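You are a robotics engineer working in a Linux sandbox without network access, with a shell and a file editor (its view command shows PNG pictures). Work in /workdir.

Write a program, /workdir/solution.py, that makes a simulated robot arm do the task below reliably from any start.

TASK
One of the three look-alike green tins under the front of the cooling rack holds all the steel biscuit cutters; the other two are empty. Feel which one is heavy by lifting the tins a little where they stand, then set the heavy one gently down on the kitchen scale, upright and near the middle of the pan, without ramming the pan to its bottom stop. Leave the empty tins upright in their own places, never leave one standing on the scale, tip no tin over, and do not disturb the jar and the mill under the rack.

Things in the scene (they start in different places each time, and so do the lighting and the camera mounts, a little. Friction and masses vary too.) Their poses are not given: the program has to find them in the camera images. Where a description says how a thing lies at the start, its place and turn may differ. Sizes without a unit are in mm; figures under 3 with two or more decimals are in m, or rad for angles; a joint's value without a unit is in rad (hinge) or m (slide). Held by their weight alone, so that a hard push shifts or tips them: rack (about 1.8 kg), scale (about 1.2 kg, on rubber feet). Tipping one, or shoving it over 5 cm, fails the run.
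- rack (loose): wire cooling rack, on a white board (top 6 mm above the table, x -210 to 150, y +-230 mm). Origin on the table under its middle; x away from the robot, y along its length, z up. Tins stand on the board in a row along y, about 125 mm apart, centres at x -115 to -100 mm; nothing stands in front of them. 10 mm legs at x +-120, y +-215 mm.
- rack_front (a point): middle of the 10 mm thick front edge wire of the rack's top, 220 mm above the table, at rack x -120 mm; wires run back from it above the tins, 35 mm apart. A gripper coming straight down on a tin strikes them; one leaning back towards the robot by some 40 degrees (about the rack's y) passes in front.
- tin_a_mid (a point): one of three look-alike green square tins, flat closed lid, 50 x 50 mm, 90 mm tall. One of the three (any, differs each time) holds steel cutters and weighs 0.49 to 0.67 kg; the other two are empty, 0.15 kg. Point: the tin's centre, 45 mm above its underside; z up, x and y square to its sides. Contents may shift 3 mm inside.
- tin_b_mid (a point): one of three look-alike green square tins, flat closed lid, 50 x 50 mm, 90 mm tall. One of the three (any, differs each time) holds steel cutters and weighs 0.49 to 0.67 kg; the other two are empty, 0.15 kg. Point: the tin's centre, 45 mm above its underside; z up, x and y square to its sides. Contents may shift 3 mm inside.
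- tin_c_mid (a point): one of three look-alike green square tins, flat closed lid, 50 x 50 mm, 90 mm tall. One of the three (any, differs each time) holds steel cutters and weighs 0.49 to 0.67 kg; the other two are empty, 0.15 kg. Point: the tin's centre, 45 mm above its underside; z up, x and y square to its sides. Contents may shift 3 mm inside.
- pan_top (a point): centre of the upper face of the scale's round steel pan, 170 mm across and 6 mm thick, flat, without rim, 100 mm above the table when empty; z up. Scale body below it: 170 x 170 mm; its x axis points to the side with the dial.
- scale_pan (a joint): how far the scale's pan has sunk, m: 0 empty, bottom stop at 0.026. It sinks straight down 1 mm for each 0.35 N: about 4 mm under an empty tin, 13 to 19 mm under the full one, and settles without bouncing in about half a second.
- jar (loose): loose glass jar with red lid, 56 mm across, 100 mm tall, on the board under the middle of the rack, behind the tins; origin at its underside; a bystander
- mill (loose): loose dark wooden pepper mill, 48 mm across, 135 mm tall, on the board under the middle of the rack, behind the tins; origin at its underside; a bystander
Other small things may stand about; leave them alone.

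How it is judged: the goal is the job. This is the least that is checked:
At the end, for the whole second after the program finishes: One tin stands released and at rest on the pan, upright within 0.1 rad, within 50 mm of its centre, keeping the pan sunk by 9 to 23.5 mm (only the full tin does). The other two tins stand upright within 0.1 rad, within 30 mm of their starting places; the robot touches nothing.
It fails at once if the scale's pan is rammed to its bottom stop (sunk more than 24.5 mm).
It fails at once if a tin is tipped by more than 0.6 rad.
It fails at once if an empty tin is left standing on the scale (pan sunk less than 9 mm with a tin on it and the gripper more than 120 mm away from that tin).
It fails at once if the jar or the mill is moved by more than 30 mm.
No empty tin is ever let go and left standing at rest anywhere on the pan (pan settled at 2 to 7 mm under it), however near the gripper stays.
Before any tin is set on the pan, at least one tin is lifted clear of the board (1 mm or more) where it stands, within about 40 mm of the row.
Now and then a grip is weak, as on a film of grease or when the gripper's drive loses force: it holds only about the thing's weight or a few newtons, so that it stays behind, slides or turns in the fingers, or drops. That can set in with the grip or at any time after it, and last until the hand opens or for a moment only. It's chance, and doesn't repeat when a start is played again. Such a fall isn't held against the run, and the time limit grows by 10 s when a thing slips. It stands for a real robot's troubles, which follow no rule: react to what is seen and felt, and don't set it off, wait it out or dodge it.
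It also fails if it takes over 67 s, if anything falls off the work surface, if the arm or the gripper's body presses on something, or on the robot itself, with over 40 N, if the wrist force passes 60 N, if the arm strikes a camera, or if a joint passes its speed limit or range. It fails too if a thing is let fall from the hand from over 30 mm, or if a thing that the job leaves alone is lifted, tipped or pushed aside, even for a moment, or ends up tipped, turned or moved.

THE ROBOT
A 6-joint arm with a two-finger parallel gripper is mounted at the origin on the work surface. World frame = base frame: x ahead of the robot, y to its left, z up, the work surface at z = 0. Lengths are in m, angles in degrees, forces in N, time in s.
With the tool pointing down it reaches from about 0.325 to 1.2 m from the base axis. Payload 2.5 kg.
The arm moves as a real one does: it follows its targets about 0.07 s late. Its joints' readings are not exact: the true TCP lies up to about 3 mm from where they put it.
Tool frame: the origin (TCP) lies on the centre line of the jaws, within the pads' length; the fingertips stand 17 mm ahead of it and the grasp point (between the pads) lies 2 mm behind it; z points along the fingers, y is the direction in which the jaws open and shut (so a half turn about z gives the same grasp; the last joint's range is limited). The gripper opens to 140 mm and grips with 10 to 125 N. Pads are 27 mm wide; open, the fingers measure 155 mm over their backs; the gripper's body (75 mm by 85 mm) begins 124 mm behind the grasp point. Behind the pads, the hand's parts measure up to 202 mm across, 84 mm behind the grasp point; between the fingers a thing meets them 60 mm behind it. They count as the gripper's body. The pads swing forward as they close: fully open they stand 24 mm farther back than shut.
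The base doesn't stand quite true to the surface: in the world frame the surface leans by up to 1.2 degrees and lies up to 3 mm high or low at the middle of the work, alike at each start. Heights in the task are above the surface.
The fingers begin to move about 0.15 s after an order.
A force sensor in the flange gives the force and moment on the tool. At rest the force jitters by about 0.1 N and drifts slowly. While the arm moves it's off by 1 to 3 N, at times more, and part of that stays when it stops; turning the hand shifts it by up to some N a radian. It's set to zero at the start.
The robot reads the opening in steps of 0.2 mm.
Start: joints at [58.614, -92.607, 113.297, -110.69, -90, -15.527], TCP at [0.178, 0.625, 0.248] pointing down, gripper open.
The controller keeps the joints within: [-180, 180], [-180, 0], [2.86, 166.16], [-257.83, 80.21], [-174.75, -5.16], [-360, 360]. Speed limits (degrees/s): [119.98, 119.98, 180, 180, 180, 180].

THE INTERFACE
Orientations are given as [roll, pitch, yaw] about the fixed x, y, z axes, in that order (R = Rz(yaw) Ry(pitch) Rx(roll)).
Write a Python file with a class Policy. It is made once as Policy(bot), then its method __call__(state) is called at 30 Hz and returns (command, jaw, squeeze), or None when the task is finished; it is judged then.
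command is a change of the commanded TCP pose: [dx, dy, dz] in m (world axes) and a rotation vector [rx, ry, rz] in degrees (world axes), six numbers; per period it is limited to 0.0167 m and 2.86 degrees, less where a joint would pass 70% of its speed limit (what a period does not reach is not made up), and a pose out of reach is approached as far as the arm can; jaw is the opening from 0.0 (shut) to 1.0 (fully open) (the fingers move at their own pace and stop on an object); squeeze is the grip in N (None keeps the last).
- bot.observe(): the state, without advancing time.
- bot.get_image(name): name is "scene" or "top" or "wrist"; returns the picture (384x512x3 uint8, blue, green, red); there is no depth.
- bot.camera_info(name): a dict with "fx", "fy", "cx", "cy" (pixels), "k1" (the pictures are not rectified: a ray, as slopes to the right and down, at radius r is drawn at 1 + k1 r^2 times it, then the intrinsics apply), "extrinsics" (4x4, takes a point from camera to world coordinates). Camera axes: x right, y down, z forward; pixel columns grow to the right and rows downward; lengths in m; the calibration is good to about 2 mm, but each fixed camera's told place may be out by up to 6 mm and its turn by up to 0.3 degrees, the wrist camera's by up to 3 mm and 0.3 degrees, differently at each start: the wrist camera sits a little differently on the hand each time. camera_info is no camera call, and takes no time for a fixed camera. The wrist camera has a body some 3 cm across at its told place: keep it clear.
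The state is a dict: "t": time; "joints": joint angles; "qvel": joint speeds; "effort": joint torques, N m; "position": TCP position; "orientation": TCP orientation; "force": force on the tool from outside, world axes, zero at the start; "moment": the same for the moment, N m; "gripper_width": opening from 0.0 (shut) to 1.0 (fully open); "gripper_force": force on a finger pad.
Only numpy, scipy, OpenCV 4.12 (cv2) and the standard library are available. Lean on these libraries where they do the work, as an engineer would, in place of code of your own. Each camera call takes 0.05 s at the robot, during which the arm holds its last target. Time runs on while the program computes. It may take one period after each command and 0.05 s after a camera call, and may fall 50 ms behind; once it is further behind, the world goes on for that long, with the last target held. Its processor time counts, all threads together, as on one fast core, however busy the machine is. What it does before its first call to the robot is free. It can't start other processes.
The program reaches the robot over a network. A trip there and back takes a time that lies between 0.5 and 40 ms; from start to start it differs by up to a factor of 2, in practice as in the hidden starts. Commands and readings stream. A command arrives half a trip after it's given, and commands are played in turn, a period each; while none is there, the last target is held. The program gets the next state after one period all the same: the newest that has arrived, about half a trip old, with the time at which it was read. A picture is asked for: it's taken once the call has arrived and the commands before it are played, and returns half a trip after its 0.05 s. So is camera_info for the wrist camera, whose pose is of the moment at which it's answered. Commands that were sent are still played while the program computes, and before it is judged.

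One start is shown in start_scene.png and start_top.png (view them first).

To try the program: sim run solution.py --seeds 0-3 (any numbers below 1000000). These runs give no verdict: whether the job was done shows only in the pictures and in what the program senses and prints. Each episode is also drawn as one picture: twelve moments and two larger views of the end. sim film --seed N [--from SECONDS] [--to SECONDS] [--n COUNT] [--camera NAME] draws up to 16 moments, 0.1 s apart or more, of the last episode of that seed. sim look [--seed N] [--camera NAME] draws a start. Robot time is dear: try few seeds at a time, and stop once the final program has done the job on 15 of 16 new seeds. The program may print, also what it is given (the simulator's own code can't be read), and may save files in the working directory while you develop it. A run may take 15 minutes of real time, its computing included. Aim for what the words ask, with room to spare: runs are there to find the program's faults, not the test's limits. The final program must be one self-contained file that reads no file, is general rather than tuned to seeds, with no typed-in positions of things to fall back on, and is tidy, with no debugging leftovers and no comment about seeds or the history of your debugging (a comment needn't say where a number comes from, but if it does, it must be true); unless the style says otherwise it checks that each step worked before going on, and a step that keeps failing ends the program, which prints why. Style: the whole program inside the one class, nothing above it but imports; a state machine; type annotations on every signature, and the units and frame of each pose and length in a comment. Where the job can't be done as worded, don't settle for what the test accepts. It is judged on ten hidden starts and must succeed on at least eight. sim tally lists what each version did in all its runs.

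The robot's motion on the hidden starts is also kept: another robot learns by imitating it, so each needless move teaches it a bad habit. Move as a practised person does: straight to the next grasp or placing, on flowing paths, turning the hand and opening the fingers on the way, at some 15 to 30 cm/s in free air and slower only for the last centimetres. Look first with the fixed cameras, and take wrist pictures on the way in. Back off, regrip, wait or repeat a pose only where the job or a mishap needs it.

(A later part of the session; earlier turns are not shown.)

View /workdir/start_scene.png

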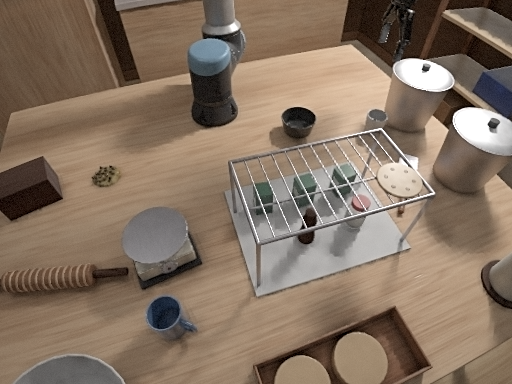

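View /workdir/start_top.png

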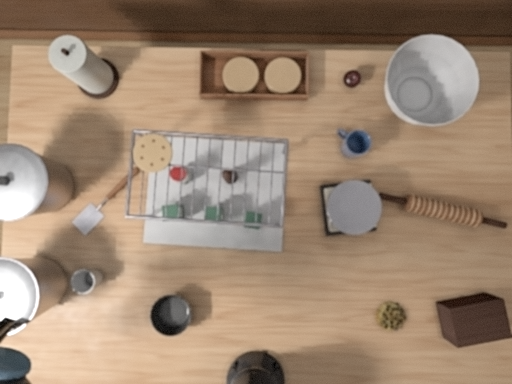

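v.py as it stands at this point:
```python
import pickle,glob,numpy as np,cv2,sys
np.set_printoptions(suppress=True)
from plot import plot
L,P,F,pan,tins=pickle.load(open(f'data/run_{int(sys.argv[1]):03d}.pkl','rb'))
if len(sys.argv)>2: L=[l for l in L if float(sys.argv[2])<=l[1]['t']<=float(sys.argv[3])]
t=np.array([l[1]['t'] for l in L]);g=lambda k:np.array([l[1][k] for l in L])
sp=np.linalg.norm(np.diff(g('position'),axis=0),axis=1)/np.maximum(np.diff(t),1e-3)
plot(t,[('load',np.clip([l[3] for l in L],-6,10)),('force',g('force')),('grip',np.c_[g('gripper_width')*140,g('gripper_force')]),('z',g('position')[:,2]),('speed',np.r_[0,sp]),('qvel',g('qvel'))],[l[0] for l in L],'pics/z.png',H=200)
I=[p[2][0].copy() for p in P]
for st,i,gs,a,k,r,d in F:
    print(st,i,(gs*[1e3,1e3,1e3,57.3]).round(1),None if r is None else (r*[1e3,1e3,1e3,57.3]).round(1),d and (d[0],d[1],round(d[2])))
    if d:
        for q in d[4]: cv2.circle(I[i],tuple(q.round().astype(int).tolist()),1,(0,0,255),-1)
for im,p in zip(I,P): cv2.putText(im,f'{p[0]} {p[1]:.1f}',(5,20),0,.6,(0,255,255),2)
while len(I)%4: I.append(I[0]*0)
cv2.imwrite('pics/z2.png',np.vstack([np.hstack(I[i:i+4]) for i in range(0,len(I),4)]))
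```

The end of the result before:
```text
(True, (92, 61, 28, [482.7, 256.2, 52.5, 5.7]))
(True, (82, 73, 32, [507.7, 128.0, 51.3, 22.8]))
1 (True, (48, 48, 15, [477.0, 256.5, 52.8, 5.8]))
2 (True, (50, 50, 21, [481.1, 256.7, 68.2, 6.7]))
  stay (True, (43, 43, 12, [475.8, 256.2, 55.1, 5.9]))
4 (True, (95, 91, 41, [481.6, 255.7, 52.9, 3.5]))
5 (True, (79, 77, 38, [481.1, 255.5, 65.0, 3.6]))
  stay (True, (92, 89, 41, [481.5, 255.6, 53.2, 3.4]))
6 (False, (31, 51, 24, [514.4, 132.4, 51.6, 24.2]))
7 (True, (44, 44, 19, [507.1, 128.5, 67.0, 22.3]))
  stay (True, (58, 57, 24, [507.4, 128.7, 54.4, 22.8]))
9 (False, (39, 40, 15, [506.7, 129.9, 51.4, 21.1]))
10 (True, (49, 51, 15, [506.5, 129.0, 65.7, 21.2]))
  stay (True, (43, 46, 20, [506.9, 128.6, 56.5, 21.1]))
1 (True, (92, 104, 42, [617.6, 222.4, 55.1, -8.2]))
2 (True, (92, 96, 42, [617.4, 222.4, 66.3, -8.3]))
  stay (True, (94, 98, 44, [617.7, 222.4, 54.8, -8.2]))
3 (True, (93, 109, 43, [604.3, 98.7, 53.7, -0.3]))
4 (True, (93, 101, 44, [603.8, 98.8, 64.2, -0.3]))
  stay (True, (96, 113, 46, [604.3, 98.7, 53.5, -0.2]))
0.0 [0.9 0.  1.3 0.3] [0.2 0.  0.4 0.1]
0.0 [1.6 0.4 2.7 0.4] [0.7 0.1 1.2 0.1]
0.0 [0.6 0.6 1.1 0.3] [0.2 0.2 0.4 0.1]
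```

```bash
cd /workdir; cat solution.py tail.py > dev.py; sim run dev.py --seeds 7-12
```

```text
seed 7: ran (17.55 s, 0.07 s of it while the program computed)
  peaks (forces smoothed over 0.04 s; joint_speed as a share of its limit): {'wrist_N': 7.49, 'joint_speed': 0.59}
  printed:
    4.5 s: tin 1 is empty, 0.16 kg
    8.2 s: tin 2 is empty, 0.16 kg
    11.7 s: tin 3 is full, 0.65 kg
    16.1 s: the full tin stands on the pan, 1 mm off centre
    log 5 lean 38.0 max elbow 162.5
seed 8: ran (14.18 s, 0.07 s of it while the program computed)
  peaks (forces smoothed over 0.04 s; joint_speed as a share of its limit): {'wrist_N': 6.7, 'joint_speed': 0.46}
  printed:
    4.6 s: tin 1 is empty, 0.16 kg
    8.1 s: tin 2 is full, 0.57 kg
    12.8 s: the full tin stands on the pan, 0 mm off centre
    log 4 lean 38.0 max elbow 156.8
seed 9: ran (11.32 s, 0.07 s of it while the program computed)
  peaks (forces smoothed over 0.04 s; joint_speed as a share of its limit): {'wrist_N': 6.96, 'joint_speed': 0.4}
  printed:
    4.5 s: tin 1 is full, 0.59 kg
    9.9 s: the full tin stands on the pan, 3 mm off centre
    log 3 lean 38.0 max elbow 156.6
seed 10: ran (11.41 s, 0.07 s of it while the program computed)
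  peaks (forces smoothed over 0.04 s; joint_speed as a share of its limit): {'wrist_N': 6.11, 'joint_speed': 0.44}
  printed:
    4.5 s: tin 1 is full, 0.51 kg
    10.0 s: the full tin stands on the pan, 2 mm off centre
    log 2 lean 38.0 max elbow 157.9
seed 11: ran (14.64 s, 0.07 s of it while the program computed)
  peaks (forces smoothed over 0.04 s; joint_speed as a share of its limit): {'wrist_N': 6.77, 'joint_speed': 0.58}
  printed:
    4.6 s: tin 1 is empty, 0.16 kg
    8.2 s: tin 2 is full, 0.56 kg
    13.2 s: the full tin stands on the pan, 2 mm off centre
    log 7 lean 38.0 max elbow 161.4
seed 12: ran (14.08 s, 0.07 s of it while the program computed)
  peaks (forces smoothed over 0.04 s; joint_speed as a share of its limit): {'wrist_N': 6.01, 'joint_speed': 0.42}
  printed:
    4.5 s: tin 1 is empty, 0.16 kg
    8.0 s: tin 2 is full, 0.49 kg
    12.7 s: the full tin stands on the pan, 0 mm off centre
    log 6 lean 38.0 max elbow 157.4
seed 7 drawn, picture: /workdir/pics/film_25_7.png
seed 8 drawn, picture: /workdir/pics/film_25_8.png
seed 9 drawn, picture: /workdir/pics/film_25_9.png
seed 10 drawn, picture: /workdir/pics/film_25_10.png
seed 11 drawn, picture: /workdir/pics/film_25_11.png
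seed 12 drawn, picture: /workdir/pics/film_25_12.png
6 run
```

View /workdir/pics/film_25_7.png

```bash
cd /workdir; python3 v.py 5; sim tally
```

View /workdir/pics/z.png

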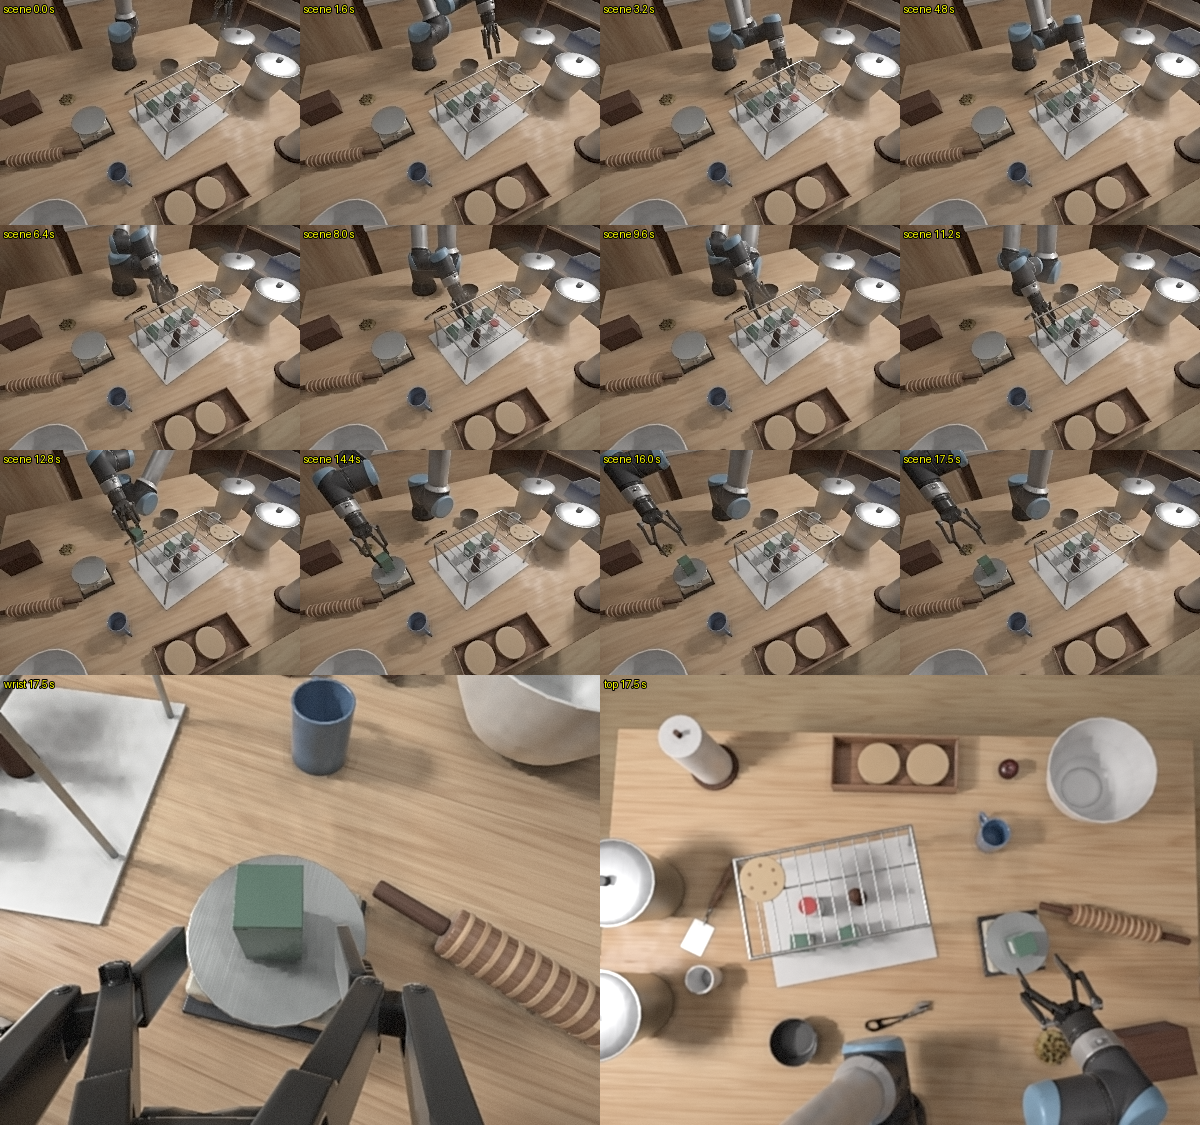

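```text
look 0 [475.  265.   51.   10.2] [482.8 256.3  52.8   5.5] (79, 66, 33)
look 0 [499.  136.   52.8  10.2] [507.3 128.7  52.8  23.4] (60, 73, 30)
weigh 1 [482.8 256.3  52.8   5.5] [483.  257.   53.5   5.1] (91, 86, 38)
weigh 2 [483.  257.   59.5   5.1] [482.6 257.   65.6   5. ] (93, 89, 40)
weigh 3 [507.3 128.7  52.8  23.4] [507.4 129.2  53.1  22.6] (89, 85, 38)
weigh 4 [507.4 129.2  59.1  22.6] [507.  129.1  65.2  22.7] (87, 85, 37)
weigh 4 [520.   16.   53.1  10.2] [526.3  12.2  52.3  21.7] (86, 93, 38)
weigh 5 [526.3  12.2  52.3  21.7] [526.4  12.6  51.9  20.9] (83, 79, 37)
weigh 6 [526.4  12.6  57.9  20.9] [526.   13.1  62.6  20.9] (93, 87, 41)
leave 7 [ 497.5 -320.   126.7   20.9] [ 498.3 -319.9  122.4   20.6] (95, 76, 34)
version 1, probe.py: 16 runs, on seeds 0-15; peak wrist force 0 N, highest fall 0 mm, largest shift of a thing to be left alone 0 mm
version 2, explore.py: 1 runs, on seeds 1; peak wrist force 9 N, highest fall 0 mm, largest shift of a thing to be left alone 8 mm
version 3, dev.py: 2 runs, on seeds 6-7; peak wrist force 7 N, highest fall 1 mm, largest shift of a thing to be left alone 454 mm
version 4, dev.py: 6 runs, on seeds 7-12; peak wrist force 8 N, highest fall 0 mm, largest shift of a thing to be left alone 567 mm
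The program as it stands hasn't run.
```

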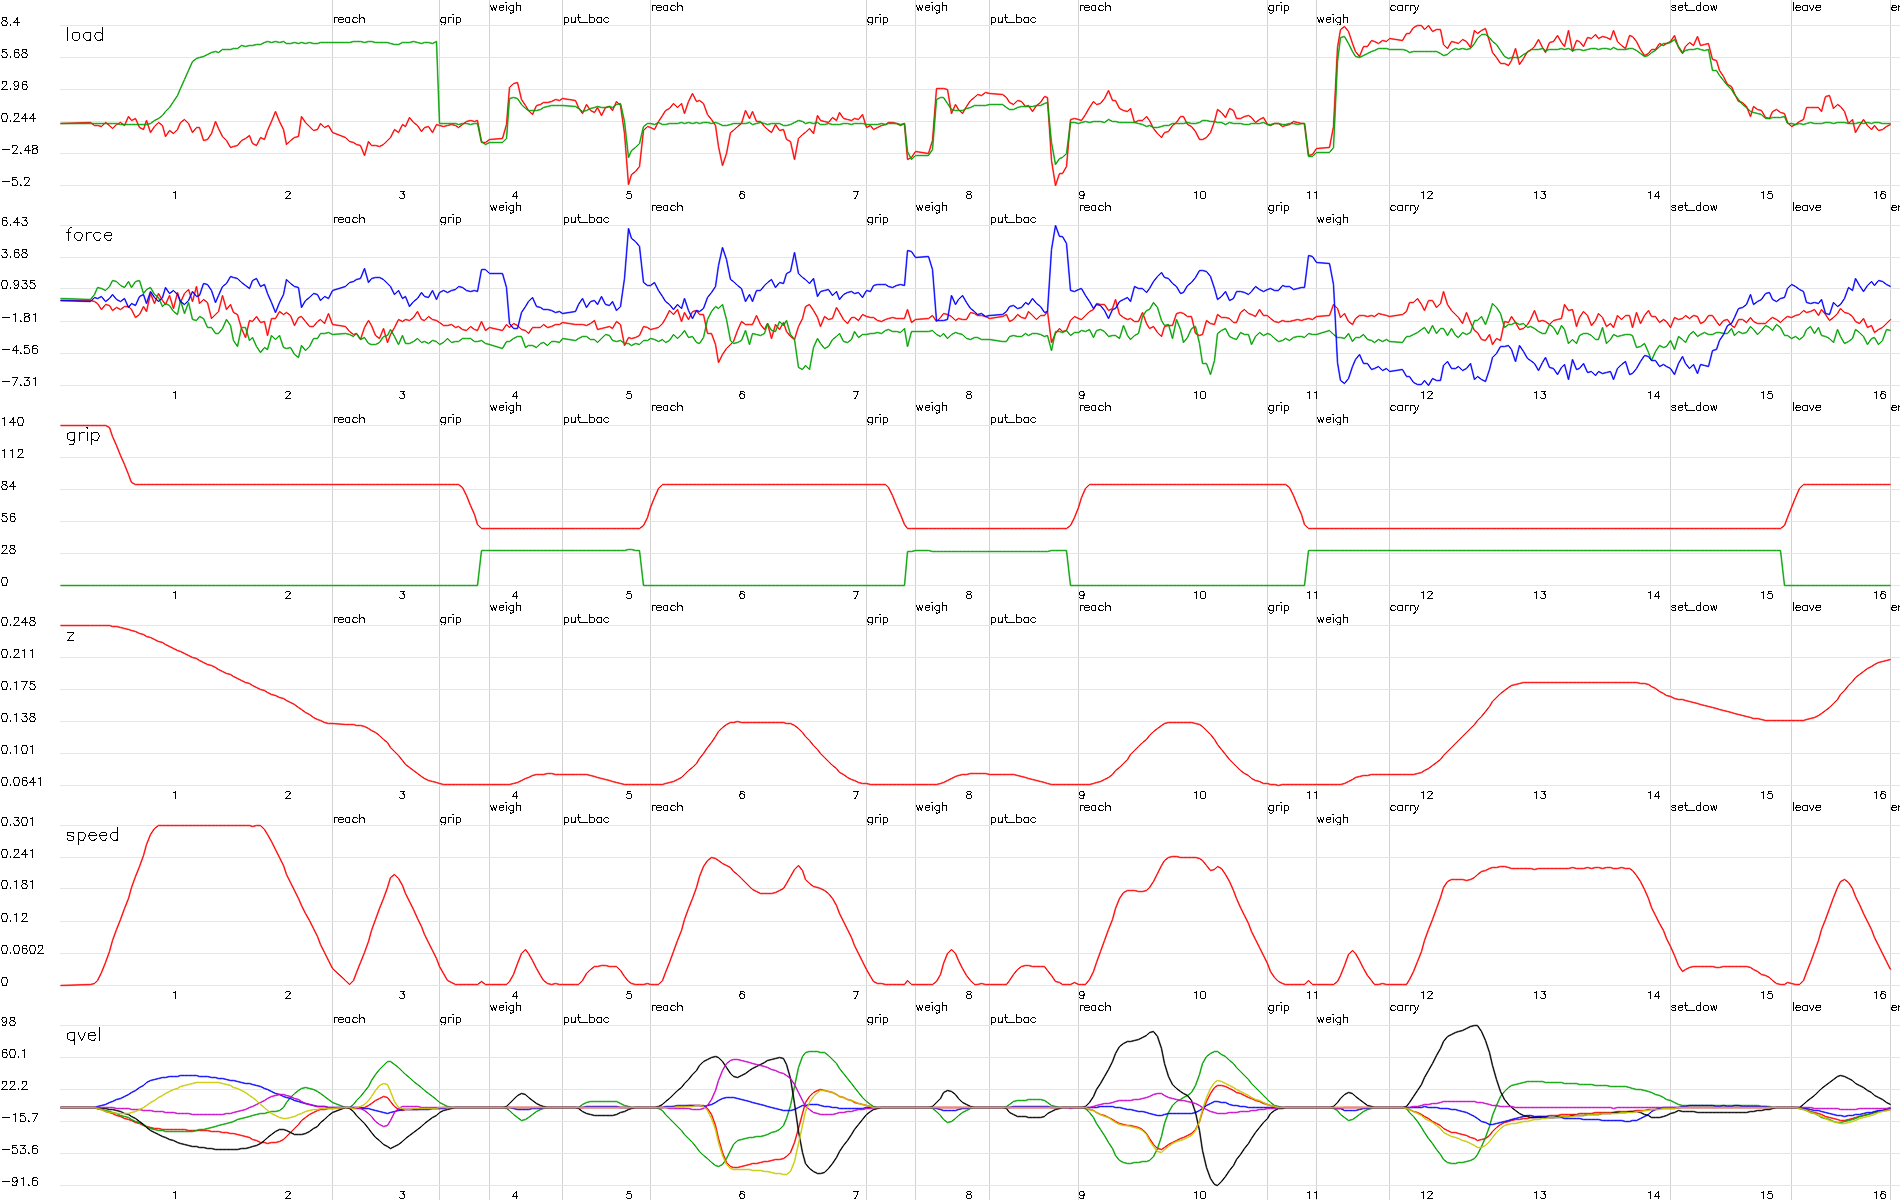

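```bash
cd /workdir; cat > fault.py <<'E'
_Q = Policy
class Policy(_Q):
    t0=None; over=False
    def active(s,st):
        if s.t0 is None and s.state==WHERE: s.t0=st['t']
        if s.t0 is not None and s.opening>0: s.over=True
        return s.t0 is not None and not s.over and st['t']>=s.t0+DELAY
    def __call__(s,st):
        if MODE=='weak' and s.active(st): st=dict(st,gripper_force=4.)
        return super().__call__(st)
    def fault(s,out):
        if MODE=='drop' and s.active(s.now): return out[0],.375,out[2]
        return out
E
t(){ (cat solution.py tail.py; echo "MODE,WHERE,DELAY='$1','$2',$3"; cat fault.py) > devf.py; echo "== $*"; sim run devf.py --seeds $4-$4 | grep -v '^1 run'; }
t drop weigh 0 9; t weak carry 0.8 10; t drop carry 0.1 9;  t drop carry 1.2 10
```

```text
== drop weigh 0 9
seed 9: ran (13.24 s, 0.06 s of it while the program computed)
  peaks (forces smoothed over 0.04 s; joint_speed as a share of its limit): {'wrist_N': 6.96, 'joint_speed': 0.4}
  printed:
    4.5 s: tin 1 slipped when lifted; going on with 'regrip'
    6.5 s: tin 1 is full, 0.59 kg
    11.8 s: the full tin stands on the pan, 2 mm off centre
    log 8 lean 38.0 max elbow 156.6
seed 9 drawn, picture: /workdir/pics/film_26_9.png
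== weak carry 0.8 10
seed 10: ran (17.05 s, 0.13 s of it while the program computed)
  peaks (forces smoothed over 0.04 s; joint_speed as a share of its limit): {'wrist_N': 6.24, 'joint_speed': 0.5}
  printed:
    4.5 s: tin 1 is full, 0.52 kg
    5.4 s: the tin slipped or was knocked on the way; going on with 'rescue'
    10.6 s: tin 1 is full, 0.51 kg
    15.7 s: the full tin stands on the pan, 1 mm off centre
    log 9 lean 38.0 max elbow 151.0
seed 10 drawn, picture: /workdir/pics/film_27_10.png
== drop carry 0.1 9
seed 9: ran (15.22 s, 0.14 s of it while the program computed)
  peaks (forces smoothed over 0.04 s; joint_speed as a share of its limit): {'wrist_N': 6.97, 'joint_speed': 0.41}
  printed:
    4.5 s: tin 1 is full, 0.59 kg
    4.8 s: the tin slipped or was knocked on the way; going on with 'rescue'
    8.6 s: tin 1 is full, 0.58 kg
    13.8 s: the full tin stands on the pan, 2 mm off centre
    log 10 lean 38.0 max elbow 156.6
seed 9 drawn, picture: /workdir/pics/film_28_9.png
== drop carry 1.2 10
seed 10: ran (11.72 s, 0.49 s of it while the program computed)
  peaks (forces smoothed over 0.04 s; joint_speed as a share of its limit): {'wrist_N': 6.12, 'joint_speed': 0.32}
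  printed:
    4.5 s: tin 1 is full, 0.52 kg
    5.9 s: the tin slipped or was knocked on the way; going on with 'rescue'
    7.7 s: no upright tin is seen where one was expected; going on with 'search'
    8.9 s: no upright tin is seen where one was expected; going on with 'search'
    9.6 s: no upright tin is seen where one was expected; going on with 'search'
    10.3 s: giving up: no upright tin is seen where one was expected, 4 times
    log 11 lean 38.0 max elbow 158.0
seed 10 drawn, picture: /workdir/pics/film_29_10.png
```

View /workdir/pics/film_29_10.png

```bash
cd /workdir; python3 v.py 11; sim film --seed 10 --from 5.6 --to 7.1 --n 16
```

View /workdir/pics/z2.png

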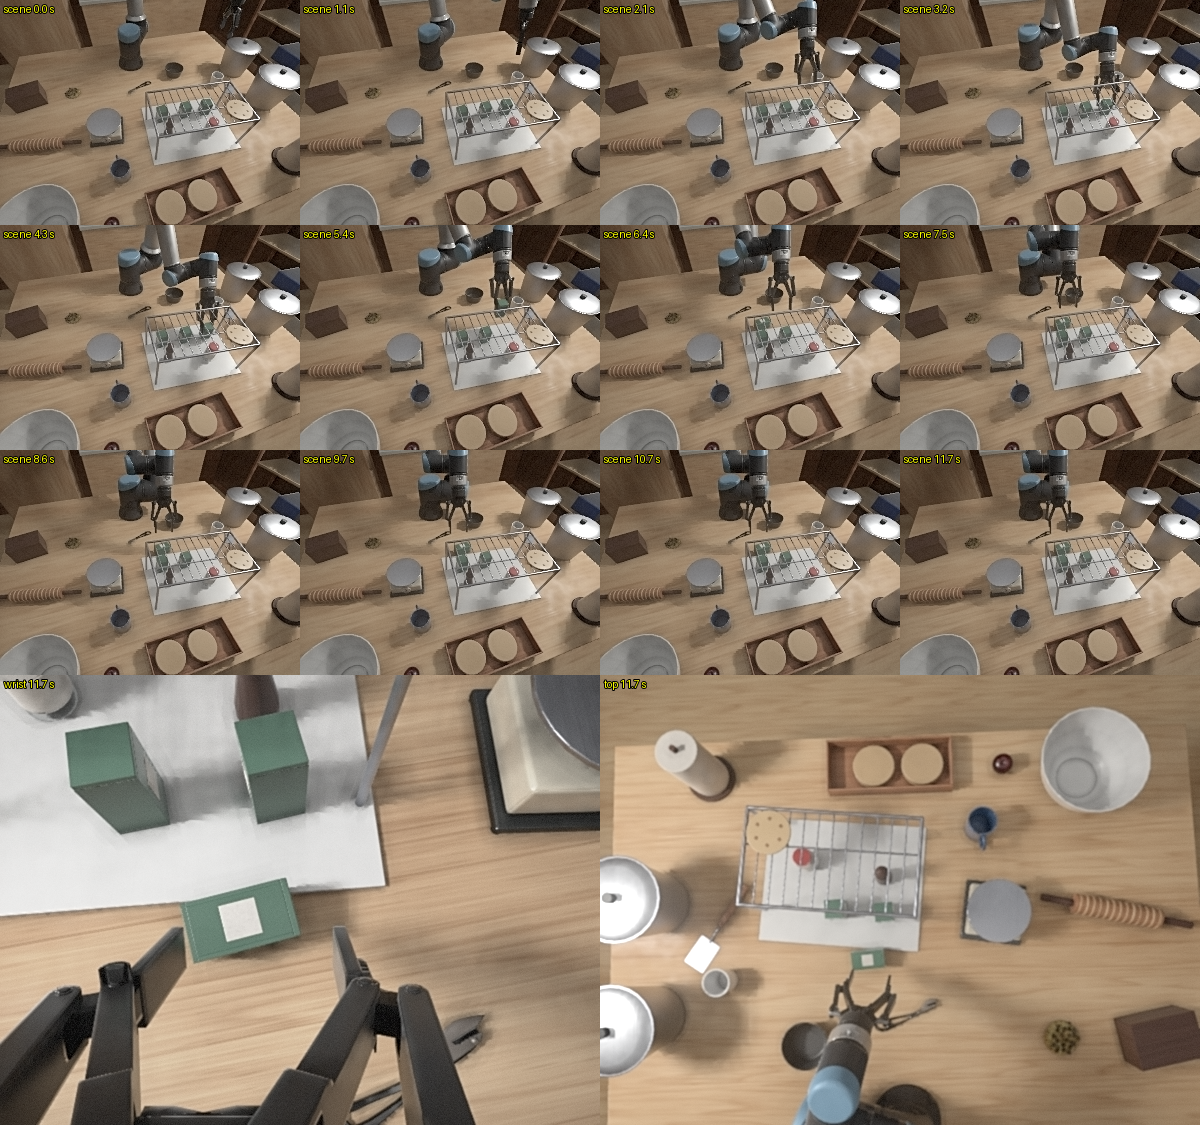

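```text
look 0 [595. 310.  51.  -6.] [601.4 300.8  51.7  -9.5] (78, 77, 33)
look 0 [580.  190.   51.7  -6. ] [587.5 179.6  51.4   2.9] (87, 82, 37)
weigh 1 [601.4 300.8  51.7  -9.5] [602.7 302.4  52.2 -10.3] (85, 104, 40)
weigh 2 [602.7 302.4  58.2 -10.3] [602.  302.2  63.8 -10.3] (84, 103, 39)
look 4 [457.  112.   51.  -10.3] None (43, 29, 14)
look 4 [457.  112.   51.   18.3] None (54, 35, 15)
look 4 [457. 112.  51. -39.] None (13, 13, 6)
look 6 [445.   70.   51.  -10.3] None (49, 32, 15)
look 6 [445.   70.   51.   18.3] None (49, 32, 15)
look 6 [445.  70.  51. -39.] None (15, 25, 12)
look 8 [445.   70.   51.  -10.3] None (49, 32, 15)
look 8 [445.   70.   51.   18.3] None (49, 33, 15)
look 8 [445.  70.  51. -39.] None (15, 25, 12)
look 10 [445.   70.   51.  -10.3] None (49, 33, 15)
look 10 [445.   70.   51.   18.3] None (49, 33, 15)
look 10 [445.  70.  51. -39.] None (15, 25, 12)
picture: /workdir/pics/part_0_10.png
```

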